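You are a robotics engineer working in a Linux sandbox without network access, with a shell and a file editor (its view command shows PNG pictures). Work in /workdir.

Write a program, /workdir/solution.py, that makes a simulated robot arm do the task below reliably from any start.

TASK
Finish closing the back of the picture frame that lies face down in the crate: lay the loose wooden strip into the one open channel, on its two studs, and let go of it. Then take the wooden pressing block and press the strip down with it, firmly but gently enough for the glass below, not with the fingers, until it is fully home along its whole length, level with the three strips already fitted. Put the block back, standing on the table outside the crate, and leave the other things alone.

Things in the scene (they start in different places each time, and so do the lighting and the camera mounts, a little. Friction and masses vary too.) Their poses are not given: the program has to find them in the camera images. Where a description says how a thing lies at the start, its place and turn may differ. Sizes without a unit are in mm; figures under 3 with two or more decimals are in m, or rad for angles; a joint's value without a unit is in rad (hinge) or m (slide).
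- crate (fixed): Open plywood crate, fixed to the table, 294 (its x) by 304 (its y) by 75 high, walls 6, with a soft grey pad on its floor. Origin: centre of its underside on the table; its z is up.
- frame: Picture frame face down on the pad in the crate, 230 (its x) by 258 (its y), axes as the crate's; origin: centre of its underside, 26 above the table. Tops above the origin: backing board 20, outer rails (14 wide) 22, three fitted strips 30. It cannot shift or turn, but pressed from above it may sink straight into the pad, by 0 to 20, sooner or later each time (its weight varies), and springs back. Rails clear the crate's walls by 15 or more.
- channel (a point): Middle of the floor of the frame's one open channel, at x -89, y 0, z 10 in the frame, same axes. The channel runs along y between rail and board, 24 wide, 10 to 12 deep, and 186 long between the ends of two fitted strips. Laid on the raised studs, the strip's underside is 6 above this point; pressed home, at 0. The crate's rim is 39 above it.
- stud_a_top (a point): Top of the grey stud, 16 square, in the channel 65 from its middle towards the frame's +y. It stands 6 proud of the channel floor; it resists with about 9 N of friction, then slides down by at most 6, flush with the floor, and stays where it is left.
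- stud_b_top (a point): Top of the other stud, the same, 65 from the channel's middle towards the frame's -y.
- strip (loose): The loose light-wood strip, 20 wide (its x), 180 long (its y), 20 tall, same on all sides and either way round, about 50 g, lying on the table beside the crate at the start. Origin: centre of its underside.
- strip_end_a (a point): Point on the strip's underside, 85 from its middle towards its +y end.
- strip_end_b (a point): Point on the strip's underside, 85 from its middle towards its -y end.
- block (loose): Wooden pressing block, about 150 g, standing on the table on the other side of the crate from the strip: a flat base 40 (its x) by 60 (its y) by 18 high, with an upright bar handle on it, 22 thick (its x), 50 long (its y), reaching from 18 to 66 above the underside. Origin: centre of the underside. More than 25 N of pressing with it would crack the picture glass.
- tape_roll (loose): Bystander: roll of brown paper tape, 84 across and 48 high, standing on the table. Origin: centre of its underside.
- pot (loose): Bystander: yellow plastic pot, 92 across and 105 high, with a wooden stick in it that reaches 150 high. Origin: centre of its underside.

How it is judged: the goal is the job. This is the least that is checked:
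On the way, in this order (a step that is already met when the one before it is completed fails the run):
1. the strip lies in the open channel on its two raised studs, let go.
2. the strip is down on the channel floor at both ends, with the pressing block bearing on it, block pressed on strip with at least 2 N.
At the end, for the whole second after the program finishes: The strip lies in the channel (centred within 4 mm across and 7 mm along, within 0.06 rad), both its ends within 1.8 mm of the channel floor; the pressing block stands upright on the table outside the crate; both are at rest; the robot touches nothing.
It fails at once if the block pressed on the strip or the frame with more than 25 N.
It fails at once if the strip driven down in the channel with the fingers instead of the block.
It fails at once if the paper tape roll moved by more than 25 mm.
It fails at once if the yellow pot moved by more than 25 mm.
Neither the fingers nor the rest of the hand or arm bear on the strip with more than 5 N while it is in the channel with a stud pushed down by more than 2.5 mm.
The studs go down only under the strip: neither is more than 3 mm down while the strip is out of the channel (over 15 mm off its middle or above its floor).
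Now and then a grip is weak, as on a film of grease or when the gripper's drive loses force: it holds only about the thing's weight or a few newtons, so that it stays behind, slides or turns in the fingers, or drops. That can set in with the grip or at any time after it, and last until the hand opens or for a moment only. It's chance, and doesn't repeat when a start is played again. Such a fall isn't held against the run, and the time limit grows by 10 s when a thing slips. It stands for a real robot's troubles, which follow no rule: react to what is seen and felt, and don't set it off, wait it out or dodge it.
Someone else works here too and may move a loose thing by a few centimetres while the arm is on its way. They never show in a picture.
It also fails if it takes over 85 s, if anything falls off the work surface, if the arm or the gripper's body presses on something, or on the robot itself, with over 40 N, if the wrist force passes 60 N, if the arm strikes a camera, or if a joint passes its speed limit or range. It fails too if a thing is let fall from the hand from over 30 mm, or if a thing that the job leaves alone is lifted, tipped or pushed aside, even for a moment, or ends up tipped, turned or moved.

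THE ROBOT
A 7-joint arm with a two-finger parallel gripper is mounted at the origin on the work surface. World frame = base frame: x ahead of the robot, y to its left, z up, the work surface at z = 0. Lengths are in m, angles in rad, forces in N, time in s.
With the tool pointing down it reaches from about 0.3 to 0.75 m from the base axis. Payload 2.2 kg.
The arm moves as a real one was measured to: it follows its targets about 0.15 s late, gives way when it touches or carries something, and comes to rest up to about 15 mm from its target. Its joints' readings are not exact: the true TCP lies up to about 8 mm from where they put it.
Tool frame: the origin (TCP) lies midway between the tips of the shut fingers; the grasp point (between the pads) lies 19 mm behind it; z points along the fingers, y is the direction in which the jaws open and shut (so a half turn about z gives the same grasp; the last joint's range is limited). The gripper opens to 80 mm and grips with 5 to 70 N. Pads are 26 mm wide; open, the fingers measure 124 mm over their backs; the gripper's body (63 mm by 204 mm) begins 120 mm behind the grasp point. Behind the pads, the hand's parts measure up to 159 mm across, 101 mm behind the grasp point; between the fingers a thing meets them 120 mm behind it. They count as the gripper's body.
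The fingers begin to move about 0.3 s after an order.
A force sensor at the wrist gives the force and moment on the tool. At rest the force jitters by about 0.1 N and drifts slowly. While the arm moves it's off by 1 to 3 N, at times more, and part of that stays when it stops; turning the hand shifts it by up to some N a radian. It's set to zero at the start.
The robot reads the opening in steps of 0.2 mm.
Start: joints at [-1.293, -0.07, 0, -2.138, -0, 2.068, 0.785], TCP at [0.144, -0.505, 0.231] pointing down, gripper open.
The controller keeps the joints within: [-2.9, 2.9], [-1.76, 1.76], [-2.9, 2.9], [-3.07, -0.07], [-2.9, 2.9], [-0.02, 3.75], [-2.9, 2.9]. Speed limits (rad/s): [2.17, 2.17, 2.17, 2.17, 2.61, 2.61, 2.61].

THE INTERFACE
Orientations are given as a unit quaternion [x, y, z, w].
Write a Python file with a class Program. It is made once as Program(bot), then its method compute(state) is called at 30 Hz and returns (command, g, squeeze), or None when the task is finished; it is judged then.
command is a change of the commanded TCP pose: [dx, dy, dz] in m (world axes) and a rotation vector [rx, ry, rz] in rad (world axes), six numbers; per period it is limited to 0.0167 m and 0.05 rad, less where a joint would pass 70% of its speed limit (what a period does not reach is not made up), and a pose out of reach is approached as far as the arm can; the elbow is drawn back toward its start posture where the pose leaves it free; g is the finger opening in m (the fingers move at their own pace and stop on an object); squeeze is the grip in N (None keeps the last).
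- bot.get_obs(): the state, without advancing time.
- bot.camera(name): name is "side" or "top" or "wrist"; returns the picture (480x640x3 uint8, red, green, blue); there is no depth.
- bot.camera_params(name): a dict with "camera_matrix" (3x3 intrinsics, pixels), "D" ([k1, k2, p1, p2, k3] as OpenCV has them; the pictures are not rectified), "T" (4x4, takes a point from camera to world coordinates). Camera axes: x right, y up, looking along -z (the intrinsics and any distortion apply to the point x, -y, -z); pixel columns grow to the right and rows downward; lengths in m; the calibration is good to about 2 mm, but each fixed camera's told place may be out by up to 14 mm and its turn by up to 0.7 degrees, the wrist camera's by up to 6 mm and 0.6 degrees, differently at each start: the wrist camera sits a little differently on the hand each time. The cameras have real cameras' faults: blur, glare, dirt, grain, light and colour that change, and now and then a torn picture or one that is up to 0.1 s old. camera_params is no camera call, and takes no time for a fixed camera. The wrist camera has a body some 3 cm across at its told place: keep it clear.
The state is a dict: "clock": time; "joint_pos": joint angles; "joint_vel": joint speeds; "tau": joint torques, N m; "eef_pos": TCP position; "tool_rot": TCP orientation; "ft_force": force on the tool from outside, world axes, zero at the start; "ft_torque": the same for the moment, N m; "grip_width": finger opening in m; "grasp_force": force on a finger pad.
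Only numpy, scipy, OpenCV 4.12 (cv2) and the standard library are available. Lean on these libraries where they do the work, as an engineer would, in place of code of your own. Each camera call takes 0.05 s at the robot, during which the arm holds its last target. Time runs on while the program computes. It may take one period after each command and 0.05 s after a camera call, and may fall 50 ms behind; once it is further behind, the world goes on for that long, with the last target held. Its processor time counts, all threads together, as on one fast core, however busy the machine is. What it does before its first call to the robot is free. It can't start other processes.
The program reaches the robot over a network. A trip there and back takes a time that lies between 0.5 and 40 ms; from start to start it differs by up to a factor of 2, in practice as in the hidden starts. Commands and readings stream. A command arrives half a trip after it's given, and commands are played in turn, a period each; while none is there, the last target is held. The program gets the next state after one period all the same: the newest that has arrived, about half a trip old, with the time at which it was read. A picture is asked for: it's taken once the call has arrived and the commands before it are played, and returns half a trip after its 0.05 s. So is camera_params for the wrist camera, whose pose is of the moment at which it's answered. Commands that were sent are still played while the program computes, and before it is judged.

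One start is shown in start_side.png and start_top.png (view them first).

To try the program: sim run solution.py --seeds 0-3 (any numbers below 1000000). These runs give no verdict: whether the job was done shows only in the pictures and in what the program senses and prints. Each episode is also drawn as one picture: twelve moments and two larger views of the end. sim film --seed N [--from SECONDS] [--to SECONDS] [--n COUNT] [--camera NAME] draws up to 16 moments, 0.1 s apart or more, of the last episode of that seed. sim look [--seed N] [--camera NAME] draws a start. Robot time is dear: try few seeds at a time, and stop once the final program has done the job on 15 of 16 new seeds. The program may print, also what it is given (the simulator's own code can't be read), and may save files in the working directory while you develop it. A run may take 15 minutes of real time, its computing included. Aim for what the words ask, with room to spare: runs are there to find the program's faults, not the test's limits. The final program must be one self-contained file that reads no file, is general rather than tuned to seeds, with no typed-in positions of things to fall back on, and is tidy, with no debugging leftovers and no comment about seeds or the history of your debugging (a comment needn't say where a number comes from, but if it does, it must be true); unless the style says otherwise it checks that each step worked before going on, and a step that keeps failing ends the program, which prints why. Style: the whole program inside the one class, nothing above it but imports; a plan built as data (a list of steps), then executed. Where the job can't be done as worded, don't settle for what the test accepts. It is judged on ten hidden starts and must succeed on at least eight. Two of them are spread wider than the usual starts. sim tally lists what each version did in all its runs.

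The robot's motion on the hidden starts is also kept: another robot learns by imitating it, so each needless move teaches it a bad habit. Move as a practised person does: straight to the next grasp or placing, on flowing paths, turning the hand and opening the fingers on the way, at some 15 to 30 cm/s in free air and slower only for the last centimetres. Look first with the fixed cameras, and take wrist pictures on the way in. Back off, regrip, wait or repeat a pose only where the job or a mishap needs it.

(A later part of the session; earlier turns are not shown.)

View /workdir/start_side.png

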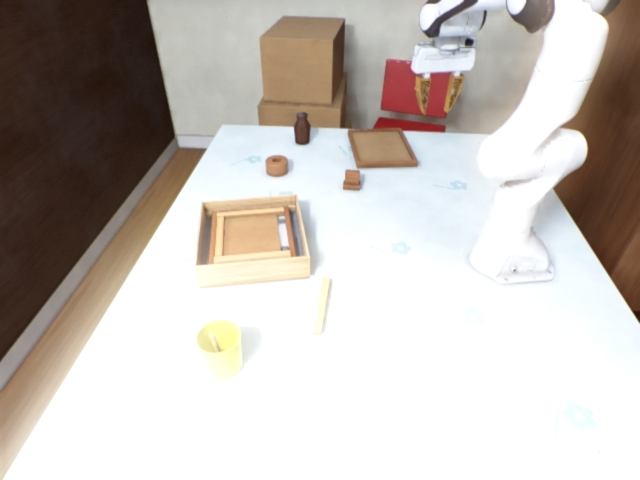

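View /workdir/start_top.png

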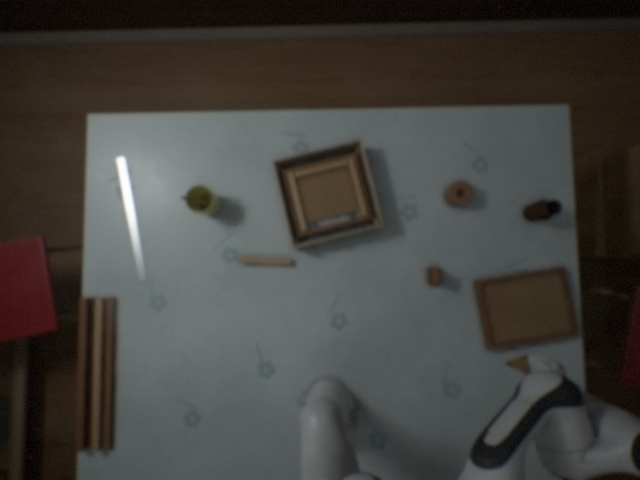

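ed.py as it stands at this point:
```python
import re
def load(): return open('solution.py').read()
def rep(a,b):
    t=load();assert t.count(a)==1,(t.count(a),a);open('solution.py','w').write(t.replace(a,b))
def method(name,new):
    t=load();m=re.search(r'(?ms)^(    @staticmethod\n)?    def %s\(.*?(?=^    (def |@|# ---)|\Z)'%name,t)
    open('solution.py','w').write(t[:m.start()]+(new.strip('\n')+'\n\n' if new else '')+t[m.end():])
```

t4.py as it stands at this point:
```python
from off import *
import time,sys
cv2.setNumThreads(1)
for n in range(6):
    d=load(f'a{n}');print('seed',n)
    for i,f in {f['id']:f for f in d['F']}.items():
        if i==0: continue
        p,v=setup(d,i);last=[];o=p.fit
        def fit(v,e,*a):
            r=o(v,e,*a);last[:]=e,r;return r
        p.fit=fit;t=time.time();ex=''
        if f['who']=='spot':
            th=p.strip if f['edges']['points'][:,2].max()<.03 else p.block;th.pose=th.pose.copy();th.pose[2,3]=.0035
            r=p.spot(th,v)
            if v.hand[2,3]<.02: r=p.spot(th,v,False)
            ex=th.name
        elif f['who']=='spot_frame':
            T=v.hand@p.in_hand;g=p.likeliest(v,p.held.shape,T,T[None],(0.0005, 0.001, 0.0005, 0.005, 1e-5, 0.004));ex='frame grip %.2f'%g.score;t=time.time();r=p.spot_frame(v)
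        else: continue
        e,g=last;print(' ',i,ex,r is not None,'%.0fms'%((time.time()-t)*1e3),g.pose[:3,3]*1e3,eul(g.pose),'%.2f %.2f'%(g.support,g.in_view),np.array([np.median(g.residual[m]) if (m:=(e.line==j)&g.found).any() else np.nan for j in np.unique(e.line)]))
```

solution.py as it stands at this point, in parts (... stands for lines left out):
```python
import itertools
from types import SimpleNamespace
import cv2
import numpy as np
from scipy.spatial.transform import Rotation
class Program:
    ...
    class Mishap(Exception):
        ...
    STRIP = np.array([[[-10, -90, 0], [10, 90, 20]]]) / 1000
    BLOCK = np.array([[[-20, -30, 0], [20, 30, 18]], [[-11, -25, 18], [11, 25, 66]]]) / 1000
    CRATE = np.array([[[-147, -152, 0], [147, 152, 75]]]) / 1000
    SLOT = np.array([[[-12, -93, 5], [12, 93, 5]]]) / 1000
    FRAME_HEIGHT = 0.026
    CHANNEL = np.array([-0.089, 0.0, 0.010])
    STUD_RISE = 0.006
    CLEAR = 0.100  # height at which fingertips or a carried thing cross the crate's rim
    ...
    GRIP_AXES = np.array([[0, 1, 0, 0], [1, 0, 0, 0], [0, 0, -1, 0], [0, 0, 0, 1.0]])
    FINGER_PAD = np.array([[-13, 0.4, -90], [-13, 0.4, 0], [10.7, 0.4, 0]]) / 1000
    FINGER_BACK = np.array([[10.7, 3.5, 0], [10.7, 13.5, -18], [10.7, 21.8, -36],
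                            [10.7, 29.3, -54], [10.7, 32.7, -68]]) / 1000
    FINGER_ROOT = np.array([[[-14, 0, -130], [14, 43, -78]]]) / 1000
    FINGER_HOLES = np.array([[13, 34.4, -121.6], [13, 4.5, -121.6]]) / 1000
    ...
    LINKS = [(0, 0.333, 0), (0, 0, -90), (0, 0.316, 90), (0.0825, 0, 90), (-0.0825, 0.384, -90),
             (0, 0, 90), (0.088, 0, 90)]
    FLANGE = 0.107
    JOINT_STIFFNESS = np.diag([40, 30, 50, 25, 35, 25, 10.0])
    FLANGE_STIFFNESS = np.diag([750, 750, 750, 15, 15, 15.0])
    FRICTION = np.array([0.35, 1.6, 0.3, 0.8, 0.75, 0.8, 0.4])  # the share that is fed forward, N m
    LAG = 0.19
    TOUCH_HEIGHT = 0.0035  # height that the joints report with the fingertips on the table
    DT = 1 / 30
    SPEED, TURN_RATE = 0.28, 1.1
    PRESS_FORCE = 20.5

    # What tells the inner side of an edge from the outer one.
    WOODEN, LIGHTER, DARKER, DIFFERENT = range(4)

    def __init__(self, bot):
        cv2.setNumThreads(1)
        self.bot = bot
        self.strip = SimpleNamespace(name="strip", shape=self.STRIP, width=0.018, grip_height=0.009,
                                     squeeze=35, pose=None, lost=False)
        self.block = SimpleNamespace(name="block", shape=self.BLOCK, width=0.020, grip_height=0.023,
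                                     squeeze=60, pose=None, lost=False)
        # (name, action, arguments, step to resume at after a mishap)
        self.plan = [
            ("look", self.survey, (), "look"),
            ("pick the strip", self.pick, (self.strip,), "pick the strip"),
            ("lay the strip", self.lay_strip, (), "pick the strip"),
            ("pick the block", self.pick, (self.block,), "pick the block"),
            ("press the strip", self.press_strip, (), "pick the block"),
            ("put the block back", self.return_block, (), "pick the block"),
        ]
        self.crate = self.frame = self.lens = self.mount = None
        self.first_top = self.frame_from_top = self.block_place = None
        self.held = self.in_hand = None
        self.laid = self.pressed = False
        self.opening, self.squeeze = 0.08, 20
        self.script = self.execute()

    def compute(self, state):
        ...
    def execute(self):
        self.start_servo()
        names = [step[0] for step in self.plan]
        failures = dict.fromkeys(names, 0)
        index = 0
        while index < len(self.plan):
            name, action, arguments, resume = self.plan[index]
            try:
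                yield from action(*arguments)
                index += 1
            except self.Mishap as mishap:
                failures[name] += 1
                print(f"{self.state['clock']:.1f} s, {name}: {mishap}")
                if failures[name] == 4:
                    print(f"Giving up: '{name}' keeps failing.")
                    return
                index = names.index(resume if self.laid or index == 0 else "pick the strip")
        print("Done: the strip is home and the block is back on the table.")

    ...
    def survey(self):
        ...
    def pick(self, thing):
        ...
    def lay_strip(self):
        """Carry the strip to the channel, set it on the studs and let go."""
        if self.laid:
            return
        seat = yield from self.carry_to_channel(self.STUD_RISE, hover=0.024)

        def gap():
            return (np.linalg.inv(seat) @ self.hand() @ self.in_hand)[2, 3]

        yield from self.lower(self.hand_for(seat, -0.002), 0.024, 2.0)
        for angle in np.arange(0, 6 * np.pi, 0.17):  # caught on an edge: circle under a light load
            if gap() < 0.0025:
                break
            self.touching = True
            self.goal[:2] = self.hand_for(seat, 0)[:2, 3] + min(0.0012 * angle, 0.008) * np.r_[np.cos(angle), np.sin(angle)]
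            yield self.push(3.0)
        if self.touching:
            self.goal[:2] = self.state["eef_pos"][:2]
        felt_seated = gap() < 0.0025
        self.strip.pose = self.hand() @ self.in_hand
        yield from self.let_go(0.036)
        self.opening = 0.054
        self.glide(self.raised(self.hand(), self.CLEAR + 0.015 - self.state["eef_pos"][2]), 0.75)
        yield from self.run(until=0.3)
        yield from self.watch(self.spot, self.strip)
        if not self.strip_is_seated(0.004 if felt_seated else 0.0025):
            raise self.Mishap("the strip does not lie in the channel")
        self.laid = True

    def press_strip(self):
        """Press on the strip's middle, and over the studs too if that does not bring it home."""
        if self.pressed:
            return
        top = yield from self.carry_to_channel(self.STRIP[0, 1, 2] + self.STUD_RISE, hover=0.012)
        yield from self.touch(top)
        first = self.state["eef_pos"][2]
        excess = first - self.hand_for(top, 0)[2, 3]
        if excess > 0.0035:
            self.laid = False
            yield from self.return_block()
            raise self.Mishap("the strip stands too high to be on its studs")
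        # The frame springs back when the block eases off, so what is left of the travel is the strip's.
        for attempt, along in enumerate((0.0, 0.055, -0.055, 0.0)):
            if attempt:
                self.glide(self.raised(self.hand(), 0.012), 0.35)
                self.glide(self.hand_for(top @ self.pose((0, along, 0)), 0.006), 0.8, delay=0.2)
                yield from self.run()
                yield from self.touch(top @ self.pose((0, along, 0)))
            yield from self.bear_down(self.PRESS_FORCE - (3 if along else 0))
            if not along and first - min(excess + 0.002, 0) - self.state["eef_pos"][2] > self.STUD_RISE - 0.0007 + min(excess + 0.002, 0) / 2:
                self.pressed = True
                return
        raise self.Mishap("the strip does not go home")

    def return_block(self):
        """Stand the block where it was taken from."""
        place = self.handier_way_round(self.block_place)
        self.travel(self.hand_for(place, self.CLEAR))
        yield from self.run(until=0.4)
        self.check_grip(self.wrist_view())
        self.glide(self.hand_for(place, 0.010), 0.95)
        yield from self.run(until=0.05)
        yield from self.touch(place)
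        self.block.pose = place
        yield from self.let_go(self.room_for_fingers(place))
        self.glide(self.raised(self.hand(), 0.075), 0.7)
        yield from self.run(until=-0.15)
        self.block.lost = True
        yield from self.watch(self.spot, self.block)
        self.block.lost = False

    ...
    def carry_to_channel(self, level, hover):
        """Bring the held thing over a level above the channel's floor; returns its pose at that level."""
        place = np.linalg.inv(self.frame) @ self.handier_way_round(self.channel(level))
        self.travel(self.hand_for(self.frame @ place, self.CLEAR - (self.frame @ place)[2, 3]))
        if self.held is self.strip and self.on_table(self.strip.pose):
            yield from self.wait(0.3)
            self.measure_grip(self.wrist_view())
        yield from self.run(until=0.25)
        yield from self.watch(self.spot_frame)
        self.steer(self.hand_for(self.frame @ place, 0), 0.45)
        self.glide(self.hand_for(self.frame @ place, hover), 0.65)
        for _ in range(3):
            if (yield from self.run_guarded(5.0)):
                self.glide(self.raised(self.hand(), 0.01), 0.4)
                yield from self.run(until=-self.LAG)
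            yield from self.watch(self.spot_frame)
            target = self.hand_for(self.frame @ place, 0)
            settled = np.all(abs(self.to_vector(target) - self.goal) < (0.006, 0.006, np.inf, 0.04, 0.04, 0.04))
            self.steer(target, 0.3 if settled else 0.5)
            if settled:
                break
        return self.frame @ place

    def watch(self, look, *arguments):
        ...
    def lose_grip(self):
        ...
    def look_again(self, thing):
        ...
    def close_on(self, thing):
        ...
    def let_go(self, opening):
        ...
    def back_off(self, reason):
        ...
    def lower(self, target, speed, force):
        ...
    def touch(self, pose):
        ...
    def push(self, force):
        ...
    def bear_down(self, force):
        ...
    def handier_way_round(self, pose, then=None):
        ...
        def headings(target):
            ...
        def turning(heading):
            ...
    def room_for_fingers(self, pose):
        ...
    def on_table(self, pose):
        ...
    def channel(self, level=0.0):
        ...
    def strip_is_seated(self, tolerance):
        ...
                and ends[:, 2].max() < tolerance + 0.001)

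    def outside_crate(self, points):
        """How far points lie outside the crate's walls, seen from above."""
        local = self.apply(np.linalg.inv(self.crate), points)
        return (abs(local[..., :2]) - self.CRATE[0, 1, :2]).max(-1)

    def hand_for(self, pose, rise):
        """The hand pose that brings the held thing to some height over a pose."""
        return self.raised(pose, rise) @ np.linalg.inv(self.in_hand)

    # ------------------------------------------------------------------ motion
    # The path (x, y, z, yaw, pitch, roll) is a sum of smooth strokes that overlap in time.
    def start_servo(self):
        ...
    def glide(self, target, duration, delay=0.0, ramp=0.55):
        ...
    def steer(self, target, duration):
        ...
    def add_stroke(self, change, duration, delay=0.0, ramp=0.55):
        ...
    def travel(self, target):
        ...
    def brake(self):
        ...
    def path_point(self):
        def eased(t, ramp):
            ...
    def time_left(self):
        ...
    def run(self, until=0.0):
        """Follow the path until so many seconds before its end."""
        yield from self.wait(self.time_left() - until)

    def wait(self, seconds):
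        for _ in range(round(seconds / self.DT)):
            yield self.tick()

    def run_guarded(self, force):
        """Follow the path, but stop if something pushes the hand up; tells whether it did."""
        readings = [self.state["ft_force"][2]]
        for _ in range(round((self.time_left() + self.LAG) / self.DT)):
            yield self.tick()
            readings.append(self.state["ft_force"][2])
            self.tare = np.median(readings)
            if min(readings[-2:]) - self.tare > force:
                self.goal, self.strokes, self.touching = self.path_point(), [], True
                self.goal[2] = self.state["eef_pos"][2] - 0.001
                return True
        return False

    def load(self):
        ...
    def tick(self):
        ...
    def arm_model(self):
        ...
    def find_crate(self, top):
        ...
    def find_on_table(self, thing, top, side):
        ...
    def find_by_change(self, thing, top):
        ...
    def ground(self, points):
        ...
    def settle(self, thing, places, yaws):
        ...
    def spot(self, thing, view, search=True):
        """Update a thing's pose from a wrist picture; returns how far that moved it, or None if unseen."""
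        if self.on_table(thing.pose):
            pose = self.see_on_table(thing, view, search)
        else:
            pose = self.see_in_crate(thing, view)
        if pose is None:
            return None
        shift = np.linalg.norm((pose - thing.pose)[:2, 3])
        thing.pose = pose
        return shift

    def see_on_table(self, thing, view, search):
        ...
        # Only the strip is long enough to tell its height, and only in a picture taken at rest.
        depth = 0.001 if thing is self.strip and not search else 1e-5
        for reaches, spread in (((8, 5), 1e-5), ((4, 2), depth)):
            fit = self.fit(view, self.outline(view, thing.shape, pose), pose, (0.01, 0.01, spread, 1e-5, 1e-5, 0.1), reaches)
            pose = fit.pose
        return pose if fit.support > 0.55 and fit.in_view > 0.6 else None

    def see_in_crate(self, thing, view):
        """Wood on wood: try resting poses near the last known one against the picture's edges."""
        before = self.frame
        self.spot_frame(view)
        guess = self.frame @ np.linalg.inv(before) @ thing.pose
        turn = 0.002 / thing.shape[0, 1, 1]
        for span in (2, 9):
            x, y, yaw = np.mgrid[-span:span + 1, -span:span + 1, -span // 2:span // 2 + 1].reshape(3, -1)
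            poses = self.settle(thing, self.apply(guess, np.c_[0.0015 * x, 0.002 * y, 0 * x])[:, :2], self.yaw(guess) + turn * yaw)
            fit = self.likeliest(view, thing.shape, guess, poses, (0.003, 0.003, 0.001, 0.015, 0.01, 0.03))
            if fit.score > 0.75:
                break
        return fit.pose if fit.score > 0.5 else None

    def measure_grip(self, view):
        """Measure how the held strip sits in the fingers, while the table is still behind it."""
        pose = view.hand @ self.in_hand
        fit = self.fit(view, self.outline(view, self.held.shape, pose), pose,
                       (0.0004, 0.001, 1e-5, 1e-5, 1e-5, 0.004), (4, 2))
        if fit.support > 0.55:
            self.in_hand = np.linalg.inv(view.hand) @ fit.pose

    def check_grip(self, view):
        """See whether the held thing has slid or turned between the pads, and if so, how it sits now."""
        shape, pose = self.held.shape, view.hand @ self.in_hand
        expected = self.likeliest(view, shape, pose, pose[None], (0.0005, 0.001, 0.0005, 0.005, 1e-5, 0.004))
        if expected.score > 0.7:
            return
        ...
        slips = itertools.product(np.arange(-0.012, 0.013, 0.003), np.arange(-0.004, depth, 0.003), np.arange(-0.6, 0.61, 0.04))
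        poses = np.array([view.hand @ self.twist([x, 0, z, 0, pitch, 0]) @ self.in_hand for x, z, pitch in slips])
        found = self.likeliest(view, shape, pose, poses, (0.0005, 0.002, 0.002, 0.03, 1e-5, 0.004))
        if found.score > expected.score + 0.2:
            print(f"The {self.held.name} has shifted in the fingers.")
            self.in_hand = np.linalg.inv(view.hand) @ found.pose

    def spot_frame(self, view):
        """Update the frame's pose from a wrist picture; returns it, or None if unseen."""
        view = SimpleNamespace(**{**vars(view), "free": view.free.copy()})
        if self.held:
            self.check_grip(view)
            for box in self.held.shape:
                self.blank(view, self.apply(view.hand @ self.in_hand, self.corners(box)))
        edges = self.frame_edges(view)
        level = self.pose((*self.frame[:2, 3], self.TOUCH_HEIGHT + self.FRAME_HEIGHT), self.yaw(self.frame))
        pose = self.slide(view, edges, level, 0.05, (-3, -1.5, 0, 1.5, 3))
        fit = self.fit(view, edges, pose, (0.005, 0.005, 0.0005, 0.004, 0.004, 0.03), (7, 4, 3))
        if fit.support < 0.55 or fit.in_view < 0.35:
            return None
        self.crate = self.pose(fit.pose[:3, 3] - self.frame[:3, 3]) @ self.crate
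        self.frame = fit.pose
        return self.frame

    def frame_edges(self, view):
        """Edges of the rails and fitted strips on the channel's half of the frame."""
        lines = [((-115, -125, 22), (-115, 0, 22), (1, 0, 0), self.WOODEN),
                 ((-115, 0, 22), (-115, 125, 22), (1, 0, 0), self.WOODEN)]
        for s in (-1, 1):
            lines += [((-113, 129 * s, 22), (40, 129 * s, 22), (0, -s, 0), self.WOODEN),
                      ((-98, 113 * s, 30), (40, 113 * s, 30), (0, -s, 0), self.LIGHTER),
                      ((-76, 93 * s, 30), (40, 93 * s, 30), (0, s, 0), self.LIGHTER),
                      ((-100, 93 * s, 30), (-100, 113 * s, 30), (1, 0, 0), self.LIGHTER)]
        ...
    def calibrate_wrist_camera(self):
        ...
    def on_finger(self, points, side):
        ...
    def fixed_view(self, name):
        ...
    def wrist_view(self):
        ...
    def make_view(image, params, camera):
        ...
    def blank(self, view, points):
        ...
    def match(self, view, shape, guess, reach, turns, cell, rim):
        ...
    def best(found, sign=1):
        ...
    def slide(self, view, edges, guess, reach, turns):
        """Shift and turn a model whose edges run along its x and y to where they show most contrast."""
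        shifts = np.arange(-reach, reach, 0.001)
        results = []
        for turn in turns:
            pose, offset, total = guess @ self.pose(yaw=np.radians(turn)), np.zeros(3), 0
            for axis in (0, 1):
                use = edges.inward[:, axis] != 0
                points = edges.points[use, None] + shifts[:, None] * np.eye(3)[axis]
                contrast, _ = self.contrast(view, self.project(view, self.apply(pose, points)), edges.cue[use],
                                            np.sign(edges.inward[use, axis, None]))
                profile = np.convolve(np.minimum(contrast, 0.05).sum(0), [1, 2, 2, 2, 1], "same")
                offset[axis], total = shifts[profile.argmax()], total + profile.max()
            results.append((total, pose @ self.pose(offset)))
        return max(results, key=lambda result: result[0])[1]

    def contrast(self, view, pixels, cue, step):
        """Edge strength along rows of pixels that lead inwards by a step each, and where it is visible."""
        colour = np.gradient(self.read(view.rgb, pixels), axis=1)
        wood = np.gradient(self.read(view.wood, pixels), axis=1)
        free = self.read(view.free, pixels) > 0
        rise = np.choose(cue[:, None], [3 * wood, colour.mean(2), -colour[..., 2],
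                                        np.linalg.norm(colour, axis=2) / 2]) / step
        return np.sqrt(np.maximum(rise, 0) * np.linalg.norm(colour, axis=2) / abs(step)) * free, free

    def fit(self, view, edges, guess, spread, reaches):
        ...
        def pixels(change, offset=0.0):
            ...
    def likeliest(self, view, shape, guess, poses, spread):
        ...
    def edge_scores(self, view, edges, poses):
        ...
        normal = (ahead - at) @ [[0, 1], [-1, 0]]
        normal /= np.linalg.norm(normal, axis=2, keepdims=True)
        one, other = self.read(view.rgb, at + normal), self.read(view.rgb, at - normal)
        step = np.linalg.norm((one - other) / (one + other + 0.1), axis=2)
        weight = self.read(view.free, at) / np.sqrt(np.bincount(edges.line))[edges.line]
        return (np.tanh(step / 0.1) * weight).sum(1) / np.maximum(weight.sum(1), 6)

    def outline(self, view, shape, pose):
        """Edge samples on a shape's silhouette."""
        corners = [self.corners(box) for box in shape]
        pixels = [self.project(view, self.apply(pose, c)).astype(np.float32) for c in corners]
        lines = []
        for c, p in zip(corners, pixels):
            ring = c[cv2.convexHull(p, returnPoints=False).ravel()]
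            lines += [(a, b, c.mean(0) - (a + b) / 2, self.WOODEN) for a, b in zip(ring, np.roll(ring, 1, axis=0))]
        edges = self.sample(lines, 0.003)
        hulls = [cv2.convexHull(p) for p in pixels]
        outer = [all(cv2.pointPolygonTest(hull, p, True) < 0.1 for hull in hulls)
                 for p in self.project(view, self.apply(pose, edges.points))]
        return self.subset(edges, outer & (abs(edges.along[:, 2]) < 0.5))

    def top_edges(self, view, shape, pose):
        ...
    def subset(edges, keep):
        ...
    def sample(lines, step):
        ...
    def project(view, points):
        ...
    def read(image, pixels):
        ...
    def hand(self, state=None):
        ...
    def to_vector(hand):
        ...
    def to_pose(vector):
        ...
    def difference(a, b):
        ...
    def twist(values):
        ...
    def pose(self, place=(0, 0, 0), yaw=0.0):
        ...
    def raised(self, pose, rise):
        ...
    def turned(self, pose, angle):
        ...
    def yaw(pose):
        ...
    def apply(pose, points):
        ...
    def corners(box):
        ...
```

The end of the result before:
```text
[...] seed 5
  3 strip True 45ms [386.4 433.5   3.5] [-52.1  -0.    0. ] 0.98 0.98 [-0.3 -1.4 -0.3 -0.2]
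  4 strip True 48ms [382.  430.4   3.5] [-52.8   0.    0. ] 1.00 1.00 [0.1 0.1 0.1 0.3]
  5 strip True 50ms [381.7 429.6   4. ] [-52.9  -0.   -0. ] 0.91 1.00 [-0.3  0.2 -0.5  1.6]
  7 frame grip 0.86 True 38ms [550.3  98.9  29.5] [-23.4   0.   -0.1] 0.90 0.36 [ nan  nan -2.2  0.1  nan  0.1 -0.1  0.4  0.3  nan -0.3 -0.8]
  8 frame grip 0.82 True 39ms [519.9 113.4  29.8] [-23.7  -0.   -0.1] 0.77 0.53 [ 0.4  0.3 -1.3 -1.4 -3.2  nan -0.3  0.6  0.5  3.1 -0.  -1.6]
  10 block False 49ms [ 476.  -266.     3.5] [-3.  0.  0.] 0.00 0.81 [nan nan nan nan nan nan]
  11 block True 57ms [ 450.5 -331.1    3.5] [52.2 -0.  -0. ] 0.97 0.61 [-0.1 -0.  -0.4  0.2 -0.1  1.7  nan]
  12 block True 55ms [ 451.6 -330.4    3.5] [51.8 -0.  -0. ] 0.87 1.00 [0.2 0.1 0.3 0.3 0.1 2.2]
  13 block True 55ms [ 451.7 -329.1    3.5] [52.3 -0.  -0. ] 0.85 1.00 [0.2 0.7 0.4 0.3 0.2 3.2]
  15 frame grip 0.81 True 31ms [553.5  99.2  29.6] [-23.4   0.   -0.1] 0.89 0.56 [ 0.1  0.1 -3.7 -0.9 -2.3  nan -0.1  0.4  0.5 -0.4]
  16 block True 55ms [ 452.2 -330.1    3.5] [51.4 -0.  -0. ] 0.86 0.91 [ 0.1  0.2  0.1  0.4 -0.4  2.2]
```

```bash
cd /workdir; python3 - <<'E'
from ed import *
method('check_grip','')
method('spot_frame','''
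    def spot_frame(self, view):
        """Update the frame's pose from a wrist picture; returns it, or None if unseen."""
        if self.held:
            for box in self.held.shape:
                self.blank(view, self.apply(view.hand @ self.in_hand, self.corners(box)))
        eye = self.apply(np.linalg.inv(self.frame), view.pose[:3, 3])
        edges = self.frame_edges(eye)
        pose = self.slide(view, edges, self.frame, 0.02 if self.laid else 0.05, (-3, -1.5, 0, 1.5, 3))
        whole = self.fit(view, edges, pose, (0.005, 0.005, 0.003, 0.01, 0.01, 0.03), (7, 4))
        if whole.support < 0.6 or whole.in_view < 0.4:
            return None
        # The edges right below the camera are the least affected by errors in height, tilt and lens.
        close = (edges.points[:, 0] < 0.04) & (abs(edges.points[:, 1] - eye[1]) < 0.15)
        fit = self.fit(view, self.subset(edges, close), pose, (0.005, 0.005, 1e-5, 1e-5, 1e-5, 0.03), (6, 3, 2))
        if fit.support < 0.6:
            return None
        self.crate = self.pose(fit.pose[:3, 3] - self.frame[:3, 3]) @ self.crate
        self.frame = fit.pose
        return self.frame
''')
method('frame_edges','''
    def frame_edges(self, eye):
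        """Edges of the rails, fitted strips and channel that show from a point in the frame's axes."""
        lines = [((-115, -125, 22), (-115, 125, 22), (1, 0, 0), self.WOODEN),
                 ((99, -88, 30), (99, 88, 30), (-1, 0, 0), self.LIGHTER)]
        for s in (-1, 1):
            lines += [((-113, 129 * s, 22), (90, 129 * s, 22), (0, -s, 0), self.WOODEN),
                      ((-98, 113 * s, 30), (98, 113 * s, 30), (0, -s, 0), self.LIGHTER),
                      ((-76, 93 * s, 30), (76, 93 * s, 30), (0, s, 0), self.LIGHTER),
                      ((-100.5, 93 * s, 30), (-100.5, 113 * s, 30), (1, 0, 0), self.LIGHTER),
                      ((100.5, 93 * s, 30), (100.5, 113 * s, 30), (-1, 0, 0), self.LIGHTER)]
        if self.held is self.strip:  # the empty channel: a wall shows down to its foot if it faces the camera
            rail, board = (22 if eye[0] < -0.101 else 10), (20 if eye[0] > -0.077 else 10)
            lines += [((-101, -88, rail), (-101, 88, rail), (-1, 0, 0), self.WOODEN),
                      ((-77, -88, board), (-77, 88, board), (1, 0, 0), self.WOODEN)]
        return self.sample([(np.divide(a, 1000), np.divide(b, 1000), inward, cue) for a, b, inward, cue in lines], 0.005)
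''')
rep('''                profile = np.convolve(np.minimum(contrast, 0.05).sum(0), [1, 2, 2, 2, 1], "same")
''','''                contrast = np.tanh(contrast / 0.05) / np.sqrt(np.bincount(edges.line))[edges.line[use], None]
                profile = (contrast + 2 * cv2.dilate(contrast, np.ones((1, 5)))).sum(0)
''')
method('press_strip','''
    def press_strip(self):
        """Press on the strip's middle, and over the studs too if that does not bring it home."""
        if self.pressed:
            return
        top = yield from self.carry_to_channel(self.STRIP[0, 1, 2] + self.STUD_RISE, hover=0.011)
        yield from self.touch(top)
        if self.raised_top is None:
            self.raised_top = self.held_pose()[2, 3]
        for attempt, along in enumerate((0.0, 0.055, -0.055, 0.0)):
            if attempt:
                place = top @ self.pose((0, along, 0))
                self.glide(self.raised(self.hand(), 0.012), 0.35)
                self.glide(self.hand_for(place, 0.006), 0.8, delay=0.2)
                yield from self.run()
                yield from self.touch(place)
            yield from self.bear_down(self.END_FORCE if along else self.MIDDLE_FORCE)
            # The frame springs back as the block eases off, so the travel that remains is the strip's.
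            if not along and self.raised_top - self.held_pose()[2, 3] > self.STUD_RISE - 0.0007:
                self.pressed = True
                return
        raise self.Mishap("the strip does not go home")
''')
rep("PRESS_FORCE = 20.5","MIDDLE_FORCE, END_FORCE = 20.5, 17.0  # against both studs, and mostly against one")
rep("self.first_top = self.frame_from_top = self.block_place = None","self.first_top = self.frame_from_top = self.block_place = self.raised_top = None")
rep('''        self.check_grip(self.wrist_view())
        self.glide(self.hand_for(place, 0.010), 0.95)
        yield from self.run(until=0.05)
        yield from self.touch(place)
''','''        self.glide(self.hand_for(place, 0.010), 1.0)
        if not (yield from self.run_guarded(6.0, until=0.05)):
            yield from self.touch(place)
''')
rep("def run_guarded(self, force):","def run_guarded(self, force, until=-LAG):")
rep("(self.time_left() + self.LAG)","(self.time_left() - until)")
rep('self.goal[2] = self.state["eef_pos"][2] - 0.001','self.goal[2] = self.state["eef_pos"][2]')
rep('names.index(resume if self.laid or index == 0 else "pick the strip")','names.index(resume)')
t=load().replace("self.hand() @ self.in_hand","self.held_pose()");open('solution.py','w').write(t)
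rep("    def hand_for(","    def held_pose(self):\n        return self.hand() @ self.in_hand\n\n    def hand_for(")
method('top_edges','''
    def top_edges(self, box):
        """Edge samples round a box's top face."""
        ring = self.corners(box)[[1, 3, 7, 5]]
        return self.sample([(a, b, ring.mean(0) - (a + b) / 2, self.DIFFERENT)
                            for a, b in zip(ring, np.roll(ring, 1, axis=0))], 0.004)
''')
rep("def outline(self, view, shape, pose):","def outline(self, view, shape, pose, cue=WOODEN):")
rep("(a + b) / 2, self.WOODEN)","(a + b) / 2, cue)")
method('likeliest','')
method('see_in_crate','''
    def see_in_crate(self, thing, view):
        """Wood on wood: try resting poses near the last known one against the picture's edges."""
        before = self.frame
        self.spot_frame(view)
        guess = self.frame @ np.linalg.inv(before) @ thing.pose
        if thing is self.strip:  # the channel may hide its sides
            edges = self.top_edges(thing.shape[0])
        else:
            edges = self.outline(view, thing.shape, guess, self.DIFFERENT)
        span = 8 if thing.lost else 2
        x, y, turn = np.mgrid[-span:span + 1, -span:span + 1, -span:span + 1].reshape(3, -1) * 0.0017
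        poses = self.settle(thing, self.apply(guess, np.c_[x, y, 0 * x])[:, :2], self.yaw(guess) + turn / thing.shape[0, 1, 1])
        fits = [self.fit(view, edges, pose, (0.003, 0.003, 0.0005, 0.01, 1e-5, 0.03), (3, 2))
                for pose in poses[np.argsort(-self.edge_scores(view, edges, poses))[:3]]]
        best = fits[self.edge_scores(view, edges, np.array([fit.pose for fit in fits])).argmax()]
        return best.pose if best.support > 0.6 and best.in_view > 0.5 else None
''')
t=open('t4.py').read()
a=t.index("            T=v.hand@");b=t.index("r=p.spot_frame(v)")
t=t[:a]+"            ex='frame';p.frame=p.pose((*p.frame[:2,3],.0295),p.yaw(p.frame));"+t[b:];open('t4.py','w').write(t)
t=open('wrap.txt').read()+'''    def strip_is_seated(s,tol):
        r=super().strip_is_seated(tol)
        if not s.on_table(s.strip.pose): print('%.1f seated'%s.state['clock'],r,s.apply(np.linalg.inv(s.channel(s.STUD_RISE))@s.strip.pose,[(0,-.09,0),(0,.09,0)]).ravel()*1e3)
        return r
    def bear_down(s,f):
        n=len(s.L);yield from super().bear_down(f)
        print('%.1f pressed net %.2f max load %.1f'%(s.state['clock'],(s.raised_top-s.held_pose()[2,3])*1e3,max(l[0]['ft_force'][2]-l[4] for l in s.L[n:])))
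'''
open('wrap.txt','w').write(t)
E
sed -i 's/check_grip/measure_grip/' show.py; OMP_NUM_THREADS=1 python3 t4.py | grep -E 'seed|frame'
```

```text
seed 0
  9 frame True 44ms [561.6  78.   29.5] [-51.2   0.    0. ] 0.85 0.78 [ 0.   1.4  nan -0.3  0.4  0.2 -0.7  2.4  0.8]
  10 frame True 43ms [560.2  78.1  29.5] [-51.3  -0.   -0. ] 1.00 0.64 [ 0.2 -0.2  0.7  0.6 -0.3  0.3  nan]
  16 frame True 34ms [559.9  78.1  29.5] [-51.3  -0.   -0. ] 1.00 0.82 [ 0.  -0.1  0.6  0.5 -0.4]
seed 1
  8 frame True 45ms [687.3 -76.8  29.5] [44.7  0.  -0. ] 0.86 0.91 [-0.3 -0.6  0.6 -0.   0.2  0.1  2.2]
  9 frame True 45ms [685.  -76.5  29.5] [44.7  0.  -0. ] 0.98 0.55 [ 0.1 -0.9  0.4 -0.1 -0.4  nan  nan]
  16 frame True 37ms [685.1 -76.4  29.5] [44.7  0.  -0. ] 1.00 0.83 [ 0.  -0.4  0.5  0.  -0.1]
seed 2
  8 frame True 44ms [612.8  69.5  29.5] [-43.7   0.    0. ] 0.83 0.68 [ 0.1 -1.9 -0.8  nan -0.2  0.5  0.2 -0.3  2.5  0.1]
  9 frame True 44ms [611.   69.7  29.5] [-43.8  -0.    0. ] 1.00 0.65 [ 0.3 -0.3  0.6  0.2 -0.   0.6  nan]
  15 frame True 36ms [610.9  69.2  29.5] [-43.7  -0.   -0. ] 1.00 0.83 [ 0.1 -0.2  0.6  0.3 -0.3]
seed 3
  8 frame False 34ms [603.6  83.8  33.9] [ 7.2 -0.3 -0.1] 0.99 0.39 [ nan -0.1 -0.1  0.3  0.1  nan -0.1  nan  nan  nan  nan  nan  nan -0.3]
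  9 frame True 39ms [601.1  83.   29.5] [ 6.9 -0.  -0. ] 1.00 0.54 [ 0.  -0.5 -0.2 -0.9 -0.3  nan  nan]
  15 frame True 33ms [601.1  82.8  29.5] [ 6.9 -0.  -0. ] 1.00 0.83 [-0.1 -0.2 -0.2 -0.6 -0.2]
seed 4
  10 frame True 39ms [686.4  -2.3  29.5] [-44.6  -0.   -0. ] 0.73 0.53 [ 0.1 -3.2  nan  nan  nan  0.4 -0.9  nan  3.8  0.4  0.7]
seed 5
  7 frame True 42ms [549.1  99.3  29.5] [-23.7  -0.   -0. ] 0.97 0.52 [ nan -0.   0.4  0.4  nan  nan -0.1]
  8 frame False 37ms [520.6 112.   34.3] [-23.9  -1.3   0.6] 0.57 0.54 [-0.4 -2.2  1.7  2.2 -6.4  nan  nan  0.7  0.4  1.3  3.2  0.4  0.2 -2.9]
  15 frame True 34ms [553.7  99.2  29.5] [-23.5  -0.   -0. ] 1.00 0.87 [-0.  -0.1  0.5  0.5 -0. ]
```

```bash
cd /workdir; python3 - <<'E'
from ed import *
rep("colour = np.gradient(self.read(view.rgb, pixels), axis=1)","colour = np.gradient(np.log(self.read(view.rgb, pixels) + 0.1), axis=1)")
rep("0.02 if self.laid else 0.05","0.05 if self.frame is self.frame_from_top else 0.025")
rep("whole.in_view < 0.4","whole.in_view < 0.35")
rep('''        # The edges right below''','''        # The crate's wall looks like the rail, except that it has no second wooden edge beyond it.
        beyond = np.mgrid[-0.165:-0.128:0.001, -0.1:0.1:0.01, 0.049:0.05][..., 0].T
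        pixels = self.project(view, self.apply(pose, beyond))
        if np.percentile(self.read(view.wood * view.free, pixels).max(1), 80) < 0.04:
            return None
        # The edges right below''') if 0 else None
t=load().replace("                offset[axis], total =","                if turn == 0: print('    axis',axis,round(shifts[profile.argmax()]*1e3),round(profile.max()),round(profile[abs(shifts-shifts[profile.argmax()])>.008].max()),round(1e3*shifts[(profile*(abs(shifts-shifts[profile.argmax()])>.008)).argmax()]),end='')\n                offset[axis], total =").replace("else 0.025","else 0.05")
import os;os.makedirs('x',exist_ok=True);open('x/solution.py','w').write(t)
E
cp off.py t4.py x/; OMP_NUM_THREADS=1 python3 x/t4.py | grep -E 'seed|frame' | cut -c1-150
```

```text
seed 0
    axis 0 -1 66 50 -40    axis 1 -3 54 31 -29  9 frame True 45ms [561.5  78.1  29.5] [-51.2   0.    0. ] 0.87 0.78 [ 0.1  1.2  nan -0.3  0.3  0.1 -0.
    axis 0 1 44 38 -38    axis 1 0 58 32 -27  10 frame True 48ms [560.2  78.1  29.5] [-51.3  -0.    0. ] 1.00 0.64 [ 0.2 -0.2  0.7  0.4 -0.3  0.3  nan
    axis 0 2 35 26 11    axis 1 0 59 32 26  16 frame True 34ms [559.8  78.1  29.5] [-51.4  -0.    0. ] 1.00 0.82 [ 0.  -0.2  0.6  0.3 -0.4]
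seed 1
    axis 0 4 55 37 -34    axis 1 -31 82 29 -18  8 frame True 44ms [687.1 -76.9  29.5] [44.7  0.  -0. ] 0.85 0.91 [-0.3 -0.7  0.5 -0.   0.1 -0.   2.6]
    axis 0 1 42 34 -33    axis 1 1 62 33 -26  9 frame True 46ms [685.  -76.5  29.5] [44.7  0.  -0. ] 0.98 0.55 [ 0.1 -1.1  0.2 -0.3 -0.4  nan  nan]
    axis 0 1 45 33 12    axis 1 -1 65 35 -27  16 frame True 37ms [685.  -76.4  29.5] [44.7  0.  -0. ] 1.00 0.83 [ 0.1 -0.5  0.4 -0.  -0.2]
seed 2
    axis 0 -4 65 45 -43    axis 1 -6 55 24 -33  8 frame True 45ms [612.8  69.4  29.5] [-43.7   0.    0. ] 0.83 0.68 [ 0.  -1.9 -0.8  nan -0.3  0.3  0.
    axis 0 0 41 36 -38    axis 1 0 58 35 44  9 frame True 42ms [611.   69.7  29.5] [-43.8  -0.    0. ] 1.00 0.65 [ 0.3 -0.4  0.5  0.2 -0.   0.6  nan]
    axis 0 2 35 23 13    axis 1 0 60 24 26  15 frame True 36ms [610.8  69.2  29.5] [-43.8  -0.    0. ] 1.00 0.83 [ 0.1 -0.2  0.5  0.3 -0.3]
seed 3
    axis 0 26 27 25 10    axis 1 7 50 38 -19  8 frame True 42ms [603.3  84.3  29.5] [ 7.3  0.  -0. ] 1.00 0.54 [ nan -0.3 -0.  -0.4  nan  nan  0. ]
    axis 0 1 43 32 -38    axis 1 1 66 44 -13  9 frame True 41ms [601.1  83.   29.5] [ 6.9 -0.  -0. ] 1.00 0.54 [ 0.  -0.4 -0.2 -1.  -0.3  nan  nan]
    axis 0 2 39 31 15    axis 1 0 66 44 -49  15 frame True 37ms [601.1  82.7  29.5] [ 6.9 -0.  -0. ] 1.00 0.83 [-0.1 -0.3 -0.1 -0.7 -0.2]
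seed 4
    axis 0 13 54 51 -27    axis 1 -17 35 30 13  10 frame True 42ms [686.3  -2.4  29.5] [-44.7   0.   -0. ] 0.73 0.53 [ 0.1 -3.3  nan  nan  nan  0.7 -0
seed 5
    axis 0 7 31 26 -26    axis 1 2 54 34 15  7 frame True 43ms [549.8  99.   29.5] [-23.7  -0.    0. ] 0.97 0.52 [ nan -0.1  0.3  0.2  nan  nan -0. ]
    axis 0 -32 41 30 5    axis 1 1 58 43 14  8 frame True 41ms [519.9 113.5  29.5] [-23.7  -0.   -0. ] 0.84 0.72 [ 0.3 -0.2  0.7  0.1  3.6 -0.7 -1.5]
    axis 0 2 37 31 12    axis 1 1 59 44 46  15 frame True 31ms [553.6  99.2  29.5] [-23.5  -0.   -0. ] 1.00 0.87 [ 0.  -0.1  0.4  0.2 -0. ]
```

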